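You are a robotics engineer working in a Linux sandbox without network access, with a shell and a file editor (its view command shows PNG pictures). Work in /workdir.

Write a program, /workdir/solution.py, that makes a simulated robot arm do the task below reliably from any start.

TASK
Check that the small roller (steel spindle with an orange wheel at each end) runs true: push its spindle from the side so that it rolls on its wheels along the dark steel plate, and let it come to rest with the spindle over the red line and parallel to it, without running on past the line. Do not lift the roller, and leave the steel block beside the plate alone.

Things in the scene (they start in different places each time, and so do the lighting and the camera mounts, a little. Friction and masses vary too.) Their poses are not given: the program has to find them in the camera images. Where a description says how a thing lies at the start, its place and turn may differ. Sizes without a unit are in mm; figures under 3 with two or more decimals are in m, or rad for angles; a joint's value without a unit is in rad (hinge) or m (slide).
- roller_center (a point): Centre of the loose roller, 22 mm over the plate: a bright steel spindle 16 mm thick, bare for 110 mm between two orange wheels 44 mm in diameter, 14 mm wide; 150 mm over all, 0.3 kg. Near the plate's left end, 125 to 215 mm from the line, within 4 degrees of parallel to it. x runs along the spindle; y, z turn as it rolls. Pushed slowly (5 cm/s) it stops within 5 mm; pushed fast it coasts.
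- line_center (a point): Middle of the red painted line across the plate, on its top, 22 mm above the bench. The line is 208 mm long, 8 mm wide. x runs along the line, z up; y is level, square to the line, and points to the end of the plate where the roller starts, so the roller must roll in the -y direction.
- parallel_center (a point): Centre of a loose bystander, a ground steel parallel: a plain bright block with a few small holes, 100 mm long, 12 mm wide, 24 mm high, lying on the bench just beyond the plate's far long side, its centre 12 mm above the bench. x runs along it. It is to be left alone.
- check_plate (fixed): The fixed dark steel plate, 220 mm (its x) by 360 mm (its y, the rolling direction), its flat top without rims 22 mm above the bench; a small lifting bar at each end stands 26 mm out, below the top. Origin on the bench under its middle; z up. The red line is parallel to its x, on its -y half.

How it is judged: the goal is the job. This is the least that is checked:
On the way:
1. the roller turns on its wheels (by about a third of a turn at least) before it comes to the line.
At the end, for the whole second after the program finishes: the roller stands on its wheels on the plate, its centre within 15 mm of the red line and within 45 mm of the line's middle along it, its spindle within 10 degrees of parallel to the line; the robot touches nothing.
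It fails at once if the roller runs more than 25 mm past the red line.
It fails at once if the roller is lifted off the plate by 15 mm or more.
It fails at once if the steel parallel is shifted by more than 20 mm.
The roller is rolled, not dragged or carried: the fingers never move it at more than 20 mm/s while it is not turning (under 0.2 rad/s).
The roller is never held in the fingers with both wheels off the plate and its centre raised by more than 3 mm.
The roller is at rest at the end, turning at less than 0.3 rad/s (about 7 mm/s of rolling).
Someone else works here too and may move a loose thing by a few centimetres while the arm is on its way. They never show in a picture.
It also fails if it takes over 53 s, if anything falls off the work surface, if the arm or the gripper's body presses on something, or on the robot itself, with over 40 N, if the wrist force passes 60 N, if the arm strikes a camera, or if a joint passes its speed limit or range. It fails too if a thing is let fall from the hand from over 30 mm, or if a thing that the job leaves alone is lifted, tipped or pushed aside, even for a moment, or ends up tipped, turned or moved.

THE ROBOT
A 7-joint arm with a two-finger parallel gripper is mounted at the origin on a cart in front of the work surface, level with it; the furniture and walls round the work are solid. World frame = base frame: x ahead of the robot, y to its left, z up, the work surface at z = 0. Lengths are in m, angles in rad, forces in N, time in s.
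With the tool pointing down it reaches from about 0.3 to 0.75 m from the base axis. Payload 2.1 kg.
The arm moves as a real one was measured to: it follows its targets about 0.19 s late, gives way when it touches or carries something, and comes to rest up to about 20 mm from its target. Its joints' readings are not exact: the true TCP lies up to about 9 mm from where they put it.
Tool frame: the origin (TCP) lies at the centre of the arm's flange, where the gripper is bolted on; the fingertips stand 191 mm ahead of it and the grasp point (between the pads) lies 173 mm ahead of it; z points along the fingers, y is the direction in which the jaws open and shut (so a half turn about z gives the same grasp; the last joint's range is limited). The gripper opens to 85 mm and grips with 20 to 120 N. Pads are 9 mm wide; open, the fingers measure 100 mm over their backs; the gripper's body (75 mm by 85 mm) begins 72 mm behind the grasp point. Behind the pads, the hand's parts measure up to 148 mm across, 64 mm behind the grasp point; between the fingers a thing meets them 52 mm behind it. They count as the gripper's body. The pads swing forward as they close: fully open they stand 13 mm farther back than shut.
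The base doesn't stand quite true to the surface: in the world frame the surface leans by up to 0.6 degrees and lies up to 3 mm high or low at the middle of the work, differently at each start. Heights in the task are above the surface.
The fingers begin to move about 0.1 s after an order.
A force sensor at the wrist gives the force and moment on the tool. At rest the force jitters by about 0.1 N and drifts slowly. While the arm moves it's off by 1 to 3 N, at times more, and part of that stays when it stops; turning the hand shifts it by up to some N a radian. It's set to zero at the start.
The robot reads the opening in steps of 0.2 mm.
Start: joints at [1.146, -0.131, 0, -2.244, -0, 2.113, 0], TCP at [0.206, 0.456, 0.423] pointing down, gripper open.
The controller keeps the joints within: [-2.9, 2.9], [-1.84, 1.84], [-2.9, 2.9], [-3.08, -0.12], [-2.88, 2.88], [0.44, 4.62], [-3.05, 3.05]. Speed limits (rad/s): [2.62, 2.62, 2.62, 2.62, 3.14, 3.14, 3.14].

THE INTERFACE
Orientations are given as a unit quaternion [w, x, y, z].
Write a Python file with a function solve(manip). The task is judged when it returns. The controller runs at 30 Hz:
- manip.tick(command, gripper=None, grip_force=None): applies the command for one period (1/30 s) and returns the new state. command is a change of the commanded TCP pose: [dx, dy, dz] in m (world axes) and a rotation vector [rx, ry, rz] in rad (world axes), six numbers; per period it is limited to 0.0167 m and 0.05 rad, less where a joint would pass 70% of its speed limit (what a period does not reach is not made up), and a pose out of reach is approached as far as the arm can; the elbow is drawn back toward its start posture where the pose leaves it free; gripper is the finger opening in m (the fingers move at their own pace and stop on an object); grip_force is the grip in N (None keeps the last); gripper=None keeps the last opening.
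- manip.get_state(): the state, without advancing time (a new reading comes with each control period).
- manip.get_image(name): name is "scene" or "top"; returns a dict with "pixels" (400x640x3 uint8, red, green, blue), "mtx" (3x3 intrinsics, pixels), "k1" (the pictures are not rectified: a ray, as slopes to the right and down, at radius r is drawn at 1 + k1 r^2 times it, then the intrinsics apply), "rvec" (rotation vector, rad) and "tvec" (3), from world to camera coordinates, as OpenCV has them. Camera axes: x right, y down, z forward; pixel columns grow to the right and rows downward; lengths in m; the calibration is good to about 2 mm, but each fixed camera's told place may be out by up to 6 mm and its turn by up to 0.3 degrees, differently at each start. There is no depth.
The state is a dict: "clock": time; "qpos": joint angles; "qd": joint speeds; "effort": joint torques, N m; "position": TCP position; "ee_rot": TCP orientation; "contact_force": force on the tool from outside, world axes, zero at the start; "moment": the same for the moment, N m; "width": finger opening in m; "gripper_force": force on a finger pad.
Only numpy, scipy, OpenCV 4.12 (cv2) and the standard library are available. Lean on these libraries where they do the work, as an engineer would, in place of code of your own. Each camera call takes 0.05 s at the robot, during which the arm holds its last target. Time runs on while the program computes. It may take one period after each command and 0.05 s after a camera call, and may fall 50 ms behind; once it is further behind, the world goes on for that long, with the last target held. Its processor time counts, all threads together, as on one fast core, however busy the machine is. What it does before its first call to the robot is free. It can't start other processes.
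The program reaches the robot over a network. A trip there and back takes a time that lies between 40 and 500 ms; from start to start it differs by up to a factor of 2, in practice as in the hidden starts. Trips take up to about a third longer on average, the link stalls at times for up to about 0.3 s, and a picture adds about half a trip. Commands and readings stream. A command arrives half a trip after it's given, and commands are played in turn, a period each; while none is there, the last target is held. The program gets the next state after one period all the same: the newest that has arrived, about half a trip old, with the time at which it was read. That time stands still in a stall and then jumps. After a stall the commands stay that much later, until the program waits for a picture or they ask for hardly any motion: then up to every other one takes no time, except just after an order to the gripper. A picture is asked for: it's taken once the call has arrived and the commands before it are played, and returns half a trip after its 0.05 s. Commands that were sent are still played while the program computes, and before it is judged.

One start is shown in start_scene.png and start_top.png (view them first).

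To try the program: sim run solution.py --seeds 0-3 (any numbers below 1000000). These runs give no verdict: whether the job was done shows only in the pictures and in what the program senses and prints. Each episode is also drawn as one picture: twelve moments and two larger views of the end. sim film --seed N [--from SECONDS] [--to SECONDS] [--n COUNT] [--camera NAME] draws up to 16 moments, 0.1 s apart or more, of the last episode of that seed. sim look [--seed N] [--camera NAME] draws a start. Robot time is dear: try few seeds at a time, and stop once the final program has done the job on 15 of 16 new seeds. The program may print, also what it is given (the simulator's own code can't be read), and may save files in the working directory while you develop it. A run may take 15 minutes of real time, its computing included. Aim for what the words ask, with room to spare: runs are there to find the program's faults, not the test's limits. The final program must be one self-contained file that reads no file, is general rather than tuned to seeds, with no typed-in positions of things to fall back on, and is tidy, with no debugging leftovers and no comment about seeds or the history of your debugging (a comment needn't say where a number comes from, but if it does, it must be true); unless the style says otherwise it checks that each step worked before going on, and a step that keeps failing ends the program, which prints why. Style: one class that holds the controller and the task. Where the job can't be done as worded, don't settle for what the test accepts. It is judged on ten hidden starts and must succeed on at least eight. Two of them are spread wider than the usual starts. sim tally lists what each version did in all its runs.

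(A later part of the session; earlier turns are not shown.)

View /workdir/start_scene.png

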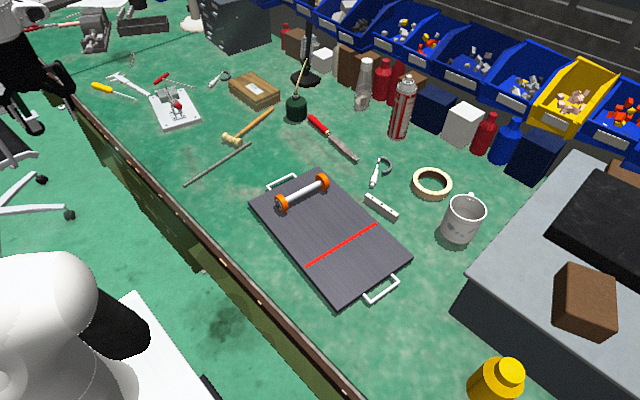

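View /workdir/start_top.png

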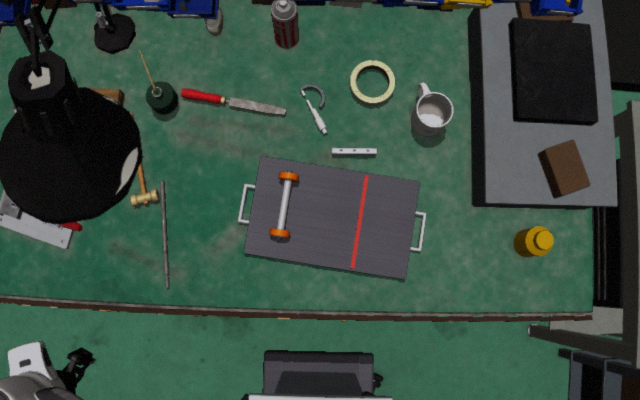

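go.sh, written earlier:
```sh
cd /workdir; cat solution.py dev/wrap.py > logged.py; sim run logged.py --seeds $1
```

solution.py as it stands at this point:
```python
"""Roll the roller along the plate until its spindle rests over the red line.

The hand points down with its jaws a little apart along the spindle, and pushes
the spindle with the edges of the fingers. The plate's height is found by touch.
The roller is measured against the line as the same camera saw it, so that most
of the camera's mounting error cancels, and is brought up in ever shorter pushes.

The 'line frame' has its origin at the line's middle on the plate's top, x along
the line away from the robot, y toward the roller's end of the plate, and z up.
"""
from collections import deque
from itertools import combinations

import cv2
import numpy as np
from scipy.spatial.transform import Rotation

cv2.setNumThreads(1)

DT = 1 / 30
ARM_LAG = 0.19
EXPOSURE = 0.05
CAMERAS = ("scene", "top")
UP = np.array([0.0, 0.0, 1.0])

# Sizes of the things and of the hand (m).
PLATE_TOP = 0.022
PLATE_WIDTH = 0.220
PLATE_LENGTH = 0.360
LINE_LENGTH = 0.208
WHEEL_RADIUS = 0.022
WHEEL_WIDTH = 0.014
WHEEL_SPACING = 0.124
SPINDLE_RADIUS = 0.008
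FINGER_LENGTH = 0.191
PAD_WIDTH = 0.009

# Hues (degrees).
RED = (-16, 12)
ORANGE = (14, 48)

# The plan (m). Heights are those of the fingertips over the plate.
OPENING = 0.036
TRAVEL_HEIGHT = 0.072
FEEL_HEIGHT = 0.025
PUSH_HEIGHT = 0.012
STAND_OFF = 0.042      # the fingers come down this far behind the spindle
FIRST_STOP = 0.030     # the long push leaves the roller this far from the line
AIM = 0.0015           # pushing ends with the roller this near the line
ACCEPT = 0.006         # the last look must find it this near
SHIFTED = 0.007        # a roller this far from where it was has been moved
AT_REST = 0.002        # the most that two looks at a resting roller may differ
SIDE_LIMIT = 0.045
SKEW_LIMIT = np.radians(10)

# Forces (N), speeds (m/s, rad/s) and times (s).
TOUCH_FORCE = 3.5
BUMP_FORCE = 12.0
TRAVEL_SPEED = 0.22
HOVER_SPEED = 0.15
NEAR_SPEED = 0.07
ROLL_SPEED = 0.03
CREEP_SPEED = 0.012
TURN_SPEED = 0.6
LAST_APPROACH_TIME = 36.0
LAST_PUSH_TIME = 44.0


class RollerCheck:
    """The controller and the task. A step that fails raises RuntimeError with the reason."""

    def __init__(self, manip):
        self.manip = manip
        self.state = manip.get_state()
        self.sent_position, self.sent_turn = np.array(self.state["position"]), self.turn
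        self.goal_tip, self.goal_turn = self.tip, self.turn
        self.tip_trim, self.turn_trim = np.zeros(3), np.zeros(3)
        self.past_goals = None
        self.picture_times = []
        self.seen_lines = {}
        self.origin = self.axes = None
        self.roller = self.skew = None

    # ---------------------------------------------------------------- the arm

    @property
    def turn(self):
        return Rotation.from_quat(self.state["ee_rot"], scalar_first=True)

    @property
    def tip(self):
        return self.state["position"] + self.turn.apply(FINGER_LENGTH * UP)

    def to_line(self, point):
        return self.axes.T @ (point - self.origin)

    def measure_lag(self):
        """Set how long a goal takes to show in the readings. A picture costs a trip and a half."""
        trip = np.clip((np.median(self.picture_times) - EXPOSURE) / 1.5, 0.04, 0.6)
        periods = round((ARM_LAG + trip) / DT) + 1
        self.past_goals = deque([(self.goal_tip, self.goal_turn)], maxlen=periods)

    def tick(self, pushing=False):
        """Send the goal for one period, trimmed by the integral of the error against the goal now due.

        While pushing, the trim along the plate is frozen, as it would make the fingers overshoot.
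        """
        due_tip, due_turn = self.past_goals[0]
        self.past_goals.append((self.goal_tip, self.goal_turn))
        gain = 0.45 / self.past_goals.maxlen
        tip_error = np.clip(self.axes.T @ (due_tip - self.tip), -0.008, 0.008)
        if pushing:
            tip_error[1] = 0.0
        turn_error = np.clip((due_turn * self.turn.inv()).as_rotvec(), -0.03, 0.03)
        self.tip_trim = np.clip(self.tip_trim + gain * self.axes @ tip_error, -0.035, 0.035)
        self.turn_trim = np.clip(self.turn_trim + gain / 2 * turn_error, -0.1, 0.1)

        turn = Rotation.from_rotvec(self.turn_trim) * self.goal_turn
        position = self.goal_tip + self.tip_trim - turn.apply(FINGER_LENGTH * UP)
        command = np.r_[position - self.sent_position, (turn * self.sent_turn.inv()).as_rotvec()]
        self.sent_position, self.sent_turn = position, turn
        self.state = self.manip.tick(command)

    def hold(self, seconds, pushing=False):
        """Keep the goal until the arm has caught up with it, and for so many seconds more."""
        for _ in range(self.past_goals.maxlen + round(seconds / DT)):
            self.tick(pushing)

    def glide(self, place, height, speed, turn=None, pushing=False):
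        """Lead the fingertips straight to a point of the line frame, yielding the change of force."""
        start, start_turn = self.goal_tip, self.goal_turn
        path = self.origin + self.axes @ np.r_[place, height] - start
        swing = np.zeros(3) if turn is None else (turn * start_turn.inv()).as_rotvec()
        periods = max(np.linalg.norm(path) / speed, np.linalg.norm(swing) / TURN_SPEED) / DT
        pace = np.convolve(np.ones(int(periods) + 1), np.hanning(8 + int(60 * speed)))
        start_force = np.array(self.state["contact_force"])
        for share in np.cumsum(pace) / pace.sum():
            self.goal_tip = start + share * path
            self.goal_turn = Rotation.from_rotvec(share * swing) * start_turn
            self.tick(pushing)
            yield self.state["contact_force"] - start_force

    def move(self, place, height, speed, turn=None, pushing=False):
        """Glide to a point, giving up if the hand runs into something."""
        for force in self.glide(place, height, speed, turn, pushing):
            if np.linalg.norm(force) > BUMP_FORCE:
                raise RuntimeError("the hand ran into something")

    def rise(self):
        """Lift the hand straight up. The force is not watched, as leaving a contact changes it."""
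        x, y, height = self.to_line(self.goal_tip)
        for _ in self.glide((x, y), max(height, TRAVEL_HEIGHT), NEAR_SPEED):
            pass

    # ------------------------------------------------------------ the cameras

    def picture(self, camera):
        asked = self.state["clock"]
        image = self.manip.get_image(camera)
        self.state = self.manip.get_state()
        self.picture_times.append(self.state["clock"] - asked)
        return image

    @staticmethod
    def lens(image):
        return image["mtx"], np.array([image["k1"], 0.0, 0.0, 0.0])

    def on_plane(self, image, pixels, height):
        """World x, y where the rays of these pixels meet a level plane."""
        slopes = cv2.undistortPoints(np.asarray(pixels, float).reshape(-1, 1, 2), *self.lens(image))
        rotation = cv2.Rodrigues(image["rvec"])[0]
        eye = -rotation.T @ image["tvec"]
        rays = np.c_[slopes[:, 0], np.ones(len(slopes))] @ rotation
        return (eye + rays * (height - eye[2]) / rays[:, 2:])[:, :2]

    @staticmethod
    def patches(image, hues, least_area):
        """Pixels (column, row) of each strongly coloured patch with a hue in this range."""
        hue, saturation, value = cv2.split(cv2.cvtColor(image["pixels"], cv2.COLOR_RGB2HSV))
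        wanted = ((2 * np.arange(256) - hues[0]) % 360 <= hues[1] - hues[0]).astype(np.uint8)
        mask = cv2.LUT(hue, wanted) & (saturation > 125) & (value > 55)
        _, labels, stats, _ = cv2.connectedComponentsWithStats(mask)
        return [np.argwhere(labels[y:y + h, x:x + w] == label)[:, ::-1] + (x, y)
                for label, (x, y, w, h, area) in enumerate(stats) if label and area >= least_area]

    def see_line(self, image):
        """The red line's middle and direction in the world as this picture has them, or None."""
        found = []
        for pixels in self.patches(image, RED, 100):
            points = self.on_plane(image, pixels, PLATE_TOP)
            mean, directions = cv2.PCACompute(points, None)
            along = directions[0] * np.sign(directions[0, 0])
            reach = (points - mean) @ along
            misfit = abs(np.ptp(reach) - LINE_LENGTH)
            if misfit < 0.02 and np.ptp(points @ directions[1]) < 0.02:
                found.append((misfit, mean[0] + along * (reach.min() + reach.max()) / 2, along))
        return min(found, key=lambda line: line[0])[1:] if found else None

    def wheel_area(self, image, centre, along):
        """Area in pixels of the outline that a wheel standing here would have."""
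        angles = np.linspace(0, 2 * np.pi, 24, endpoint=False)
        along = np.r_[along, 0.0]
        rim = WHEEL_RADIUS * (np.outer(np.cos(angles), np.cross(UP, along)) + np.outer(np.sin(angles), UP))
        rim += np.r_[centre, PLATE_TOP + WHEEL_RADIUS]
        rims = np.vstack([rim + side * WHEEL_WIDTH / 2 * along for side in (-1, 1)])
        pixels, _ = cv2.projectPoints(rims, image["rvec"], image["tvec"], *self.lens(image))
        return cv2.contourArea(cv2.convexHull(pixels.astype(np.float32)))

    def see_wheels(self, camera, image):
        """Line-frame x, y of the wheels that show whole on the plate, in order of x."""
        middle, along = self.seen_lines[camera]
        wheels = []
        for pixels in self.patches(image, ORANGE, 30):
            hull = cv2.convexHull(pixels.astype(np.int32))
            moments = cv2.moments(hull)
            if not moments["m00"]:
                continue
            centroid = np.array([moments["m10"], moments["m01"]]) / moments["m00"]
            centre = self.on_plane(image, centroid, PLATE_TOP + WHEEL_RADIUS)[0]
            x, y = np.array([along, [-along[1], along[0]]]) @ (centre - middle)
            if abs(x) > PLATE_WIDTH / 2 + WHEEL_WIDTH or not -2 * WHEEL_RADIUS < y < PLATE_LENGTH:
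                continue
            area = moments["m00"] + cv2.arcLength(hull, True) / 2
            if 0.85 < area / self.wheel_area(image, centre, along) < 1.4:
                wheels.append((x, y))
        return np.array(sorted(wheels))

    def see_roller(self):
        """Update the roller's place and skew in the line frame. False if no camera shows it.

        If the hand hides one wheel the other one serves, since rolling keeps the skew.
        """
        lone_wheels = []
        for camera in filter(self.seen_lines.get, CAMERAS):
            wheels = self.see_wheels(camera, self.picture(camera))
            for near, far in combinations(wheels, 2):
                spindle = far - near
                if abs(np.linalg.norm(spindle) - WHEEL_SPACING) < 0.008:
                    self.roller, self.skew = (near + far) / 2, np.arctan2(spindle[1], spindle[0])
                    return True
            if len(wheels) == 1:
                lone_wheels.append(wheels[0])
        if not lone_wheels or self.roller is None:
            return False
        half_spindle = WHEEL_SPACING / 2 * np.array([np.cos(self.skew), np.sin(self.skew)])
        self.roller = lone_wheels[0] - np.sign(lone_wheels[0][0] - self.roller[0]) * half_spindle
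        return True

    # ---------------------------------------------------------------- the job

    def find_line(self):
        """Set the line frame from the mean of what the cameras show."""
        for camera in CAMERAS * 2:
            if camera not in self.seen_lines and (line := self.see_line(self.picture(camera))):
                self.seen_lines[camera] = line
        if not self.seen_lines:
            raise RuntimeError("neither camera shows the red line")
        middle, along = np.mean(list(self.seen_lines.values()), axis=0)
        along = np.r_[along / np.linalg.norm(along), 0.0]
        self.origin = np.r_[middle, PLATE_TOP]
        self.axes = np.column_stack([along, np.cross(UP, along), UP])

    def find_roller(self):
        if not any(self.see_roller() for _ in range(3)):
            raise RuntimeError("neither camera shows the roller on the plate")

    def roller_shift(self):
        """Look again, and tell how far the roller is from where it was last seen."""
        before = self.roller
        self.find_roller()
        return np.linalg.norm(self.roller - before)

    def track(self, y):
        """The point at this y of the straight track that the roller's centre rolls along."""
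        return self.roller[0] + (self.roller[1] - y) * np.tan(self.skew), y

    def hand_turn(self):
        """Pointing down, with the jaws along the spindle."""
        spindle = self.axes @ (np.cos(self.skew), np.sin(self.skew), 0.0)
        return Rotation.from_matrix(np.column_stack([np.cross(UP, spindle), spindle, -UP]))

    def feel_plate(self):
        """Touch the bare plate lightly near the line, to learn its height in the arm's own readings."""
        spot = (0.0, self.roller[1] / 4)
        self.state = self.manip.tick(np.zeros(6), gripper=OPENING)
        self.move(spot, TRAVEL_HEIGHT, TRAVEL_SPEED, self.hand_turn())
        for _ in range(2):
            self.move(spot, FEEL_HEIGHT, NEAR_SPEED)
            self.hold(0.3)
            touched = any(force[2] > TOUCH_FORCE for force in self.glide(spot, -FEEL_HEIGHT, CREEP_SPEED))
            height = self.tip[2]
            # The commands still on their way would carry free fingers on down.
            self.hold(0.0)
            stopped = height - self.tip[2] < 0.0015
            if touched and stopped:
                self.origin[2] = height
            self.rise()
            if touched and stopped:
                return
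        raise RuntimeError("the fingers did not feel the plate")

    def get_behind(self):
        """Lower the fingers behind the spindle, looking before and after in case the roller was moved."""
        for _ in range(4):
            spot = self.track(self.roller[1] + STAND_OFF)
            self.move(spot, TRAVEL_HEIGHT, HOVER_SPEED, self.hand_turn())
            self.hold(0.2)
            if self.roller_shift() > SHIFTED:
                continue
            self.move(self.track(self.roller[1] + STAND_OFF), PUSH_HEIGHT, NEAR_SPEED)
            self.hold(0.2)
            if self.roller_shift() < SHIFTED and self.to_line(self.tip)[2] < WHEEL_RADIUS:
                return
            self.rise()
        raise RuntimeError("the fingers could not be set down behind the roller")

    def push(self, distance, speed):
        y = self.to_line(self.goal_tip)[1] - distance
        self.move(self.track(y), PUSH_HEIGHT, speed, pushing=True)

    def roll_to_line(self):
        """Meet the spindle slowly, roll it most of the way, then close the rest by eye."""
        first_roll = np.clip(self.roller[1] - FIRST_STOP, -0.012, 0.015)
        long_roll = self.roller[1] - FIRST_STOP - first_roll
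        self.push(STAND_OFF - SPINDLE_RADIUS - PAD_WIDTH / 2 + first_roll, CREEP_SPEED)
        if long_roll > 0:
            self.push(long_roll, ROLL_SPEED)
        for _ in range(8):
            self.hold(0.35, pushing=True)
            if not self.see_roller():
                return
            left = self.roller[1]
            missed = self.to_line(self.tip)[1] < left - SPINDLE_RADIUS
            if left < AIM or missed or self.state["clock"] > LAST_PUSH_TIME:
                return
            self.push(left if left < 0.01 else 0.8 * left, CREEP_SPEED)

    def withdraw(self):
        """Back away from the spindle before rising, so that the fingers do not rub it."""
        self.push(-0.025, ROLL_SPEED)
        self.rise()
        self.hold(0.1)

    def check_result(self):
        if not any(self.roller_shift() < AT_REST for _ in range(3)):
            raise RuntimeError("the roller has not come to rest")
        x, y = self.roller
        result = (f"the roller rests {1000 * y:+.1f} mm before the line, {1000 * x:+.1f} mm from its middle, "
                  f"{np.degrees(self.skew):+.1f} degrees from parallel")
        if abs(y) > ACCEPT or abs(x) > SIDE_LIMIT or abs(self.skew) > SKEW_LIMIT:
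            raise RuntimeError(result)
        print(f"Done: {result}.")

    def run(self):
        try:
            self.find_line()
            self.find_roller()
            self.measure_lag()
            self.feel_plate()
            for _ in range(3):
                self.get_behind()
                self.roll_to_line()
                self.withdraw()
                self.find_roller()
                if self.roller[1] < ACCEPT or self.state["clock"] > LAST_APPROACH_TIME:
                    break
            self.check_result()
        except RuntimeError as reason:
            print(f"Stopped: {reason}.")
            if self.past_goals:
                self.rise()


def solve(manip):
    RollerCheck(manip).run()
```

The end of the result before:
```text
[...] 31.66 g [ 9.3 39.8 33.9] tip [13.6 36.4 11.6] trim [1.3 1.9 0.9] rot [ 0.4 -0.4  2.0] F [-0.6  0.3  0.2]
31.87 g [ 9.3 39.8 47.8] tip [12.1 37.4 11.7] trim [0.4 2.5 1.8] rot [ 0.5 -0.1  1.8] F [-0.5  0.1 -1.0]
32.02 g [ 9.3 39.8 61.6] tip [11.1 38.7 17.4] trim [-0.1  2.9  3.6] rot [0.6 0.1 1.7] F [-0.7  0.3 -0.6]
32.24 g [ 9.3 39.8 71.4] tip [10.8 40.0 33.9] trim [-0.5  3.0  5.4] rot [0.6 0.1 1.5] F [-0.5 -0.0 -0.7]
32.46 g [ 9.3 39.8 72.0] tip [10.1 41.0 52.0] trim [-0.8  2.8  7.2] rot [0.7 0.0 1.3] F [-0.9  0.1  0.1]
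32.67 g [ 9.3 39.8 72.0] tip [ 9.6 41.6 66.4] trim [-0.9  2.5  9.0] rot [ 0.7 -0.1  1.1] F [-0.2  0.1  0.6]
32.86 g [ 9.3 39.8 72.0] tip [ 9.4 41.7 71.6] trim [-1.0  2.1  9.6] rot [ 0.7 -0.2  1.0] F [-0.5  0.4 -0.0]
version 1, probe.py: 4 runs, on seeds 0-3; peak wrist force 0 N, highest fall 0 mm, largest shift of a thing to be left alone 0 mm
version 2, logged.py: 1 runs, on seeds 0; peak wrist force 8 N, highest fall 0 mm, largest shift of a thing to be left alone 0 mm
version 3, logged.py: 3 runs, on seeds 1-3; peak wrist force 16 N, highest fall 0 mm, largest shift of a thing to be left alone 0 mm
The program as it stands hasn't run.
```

```bash
cd /workdir; python3 - <<'E'
s=open('solution.py').read()
a=s.index("            touched = any(force[2]");b=s.index('        raise RuntimeError("the fingers did not feel')
s=s[:a]+'''            touched = any(force[2] > TOUCH_FORCE for force in self.glide(spot, -FEEL_DEPTH, FEEL_SPEED))
            height = self.tip[2]
            lowest = self.rise()
            # Had the fingers been free, the commands still on their way would have taken them lower.
            if touched and height - lowest < 0.0015:
                self.origin[2] = lowest
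                return
'''+s[b:]
a=s.index('        """Lift the hand straight up.');b=s.index("    # ------------------------------------------------------------ the cameras")
s=s[:a]+'''        """Lift the hand straight up, whatever the force, and return the lowest z read on the way."""
        x, y, height = self.to_line(self.goal_tip)
        return min(self.tip[2] for _ in self.glide((x, y), max(height, TRAVEL_HEIGHT), NEAR_SPEED))

'''+s[b:]
s=s.replace("FEEL_HEIGHT = 0.025\n","FEEL_HEIGHT = 0.025\nFEEL_DEPTH = 0.035\n").replace("CREEP_SPEED = 0.012\n","CREEP_SPEED = 0.012\nFEEL_SPEED = 0.01\n")
s=s.replace("LAST_APPROACH_TIME = 36.0","LAST_APPROACH_TIME = 34.0").replace("LAST_PUSH_TIME = 44.0","LAST_PUSH_TIME = 43.0")
open('solution.py','w').write(s)
E
bash dev/go.sh 4-8
```

```text
seed 4: ran (35.22 s)
  peaks (forces smoothed over 0.04 s; joint_speed as a share of its limit): {'wrist_N': 8.03, 'joint_speed': 0.21}
  printed:
    0.8 True 1 [ 15.1 178.4] -0.2 tip [-447.8  456.7  207.8]
    13.2 True 1 [ 15.1 178.4] -0.3 tip [ 19.  230.4  70.7]
    15.4 True 1 [ 15.  178.3] -0.4 tip [ 17.4 221.3   8.7]
    25.2 True 1 [15.3 29.6] 0.1 tip [13.7 42.7 11.8]
    28.4 True 1 [15.3  6. ] -0.0 tip [15.3 18.5 11.9]
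    30.3 True 1 [15.2 -0.6] 0.1 tip [15.2 12.3 11.9]
    33.5 True 1 [15.3 -0.4] 0.0 tip [13.1 39.6 74.8]
    33.8 True 1 [15.3 -0.3] -0.0 tip [12.9 39.6 74.8]
    Done: the roller rests -0.3 mm before the line, +15.3 mm from its middle, -0.0 degrees from parallel.
    dev/log_873527.pkl origin [ 0.5245 -0.0997  0.0288] yaw -15 lag 12 ['scene', 'top']
seed 5: ran (38.7 s)
  peaks (forces smoothed over 0.04 s; joint_speed as a share of its limit): {'wrist_N': 9.34, 'joint_speed': 0.22}
  printed:
    1.2 True 1 [-17.  199.7] -1.7 tip [-442.1  556.7  207.8]
    14.9 True 1 [-17.1 199.8] -1.9 tip [-22.3 249.9  75.7]
    17.3 True 1 [-17.  199.8] -1.7 tip [-17.2 241.2  11.3]
    28.0 True 1 [-22.8  29.9] -2.0 tip [-22.   42.7  12.1]
    31.4 True 1 [-23.6   6. ] -1.9 tip [-23.8  18.3  12.2]
    33.4 True 1 [-23.8  -0.2] -2.1 tip [-24.4  12.4  12.2]
    36.8 True 1 [-23.9  -0.3] -1.9 tip [-21.   40.   75.9]
    37.2 True 1 [-23.8  -0.2] -1.9 tip [-21.3  40.   75.9]
    Done: the roller rests -0.2 mm before the line, -23.8 mm from its middle, -1.9 degrees from parallel.
    dev/log_746279.pkl origin [ 0.5727 -0.154   0.024 ] yaw -7 lag 14 ['scene', 'top']
seed 6: ran (34.5 s, 0.05 s of it while the program computed)
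  peaks (forces smoothed over 0.04 s; joint_speed as a share of its limit): {'wrist_N': 10.07, 'joint_speed': 0.27}
  printed:
    0.8 True 1 [  7.7 147.4] 2.2 tip [-332.   599.6  207.8]
    13.4 True 1 [  7.6 147.6] 2.0 tip [  3.2 200.6  78.1]
    15.7 True 1 [  7.4 147.5] 2.1 tip [  6.  189.2   8.9]
    24.5 True 1 [12.3 32.1] 2.5 tip [12.8 43.9 11.3]
    27.9 True 1 [13.4  4.7] 2.3 tip [12.9 16.9 11.8]
    29.6 True 1 [13.6 -0. ] 2.4 tip [13.2 12.6 11.8]
    32.8 True 1 [13.8  0.3] 2.5 tip [12.4 39.6 74.2]
    33.1 True 1 [13.7  0.2] 2.5 tip [12.4 39.7 74.3]
    Done: the roller rests +0.2 mm before the line, +13.7 mm from its middle, +2.5 degrees from parallel.
    dev/log_772455.pkl origin [ 0.4927 -0.1675  0.0279] yaw -4 lag 11 ['scene', 'top']
seed 7: ran (36.35 s)
  peaks (forces smoothed over 0.04 s; joint_speed as a share of its limit): {'wrist_N': 9.06, 'joint_speed': 0.23}
  printed:
    1.1 True 1 [ 13.1 153.8] -0.9 tip [-397.7  469.3  207.8]
    14.3 True 1 [ 13.1 154.2] -1.4 tip [ 15.1 204.3  73.9]
    16.6 True 1 [ 13.  154.2] -1.3 tip [ 16.9 197.   11. ]
    25.8 True 1 [ 8.8 29.5] -1.6 tip [10.2 43.1 11.9]
    29.3 True 1 [8.3 5.4] -1.1 tip [ 8.3 18.6 11.9]
    31.1 True 1 [ 7.9 -0.6] -1.5 tip [ 8.2 12.8 11.9]
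    34.5 True 1 [ 8.1 -0.5] -1.6 tip [ 7.2 40.  73.2]
    34.9 True 1 [ 8.1 -0.5] -1.6 tip [ 7.1 40.  73.1]
    Done: the roller rests -0.5 mm before the line, +8.1 mm from its middle, -1.6 degrees from parallel.
    dev/log_775675.pkl origin [ 0.5212 -0.0732  0.0262] yaw -9 lag 14 ['scene', 'top']
seed 8: ran (36.47 s)
  peaks (forces smoothed over 0.04 s; joint_speed as a share of its limit): {'wrist_N': 10.49, 'joint_speed': 0.26}
  printed:
    1.1 True 1 [-16.1 173.5] -1.8 tip [-271.2  490.   207.8]
    13.9 True 1 [-16.1 173.3] -1.8 tip [-22.6 227.4  75. ]
    16.2 True 1 [-16.1 173.4] -1.8 tip [-16.7 214.7  11.8]
    26.1 True 1 [-20.2  28. ] -1.9 tip [-20.7  43.   12. ]
    29.4 True 1 [-20.5   5.6] -1.6 tip [-22.2  20.2  12.1]
    31.3 True 1 [-20.7   0.2] -1.5 tip [-22.5  15.4  12.2]
    34.6 True 1 [-20.7   0.2] -1.4 tip [-16.5  41.6  74.3]
    35.0 True 1 [-20.7   0.2] -1.4 tip [-16.7  41.6  74.3]
    Done: the roller rests +0.2 mm before the line, -20.7 mm from its middle, -1.4 degrees from parallel.
    dev/log_846653.pkl origin [0.5571 0.0187 0.0253] yaw 10 lag 13 ['scene', 'top']
seed 4 drawn, picture: /workdir/pics/film_13_4.png
seed 5 drawn, picture: /workdir/pics/film_13_5.png
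seed 6 drawn, picture: /workdir/pics/film_13_6.png
seed 7 drawn, picture: /workdir/pics/film_13_7.png
seed 8 drawn, picture: /workdir/pics/film_13_8.png
5 run
```

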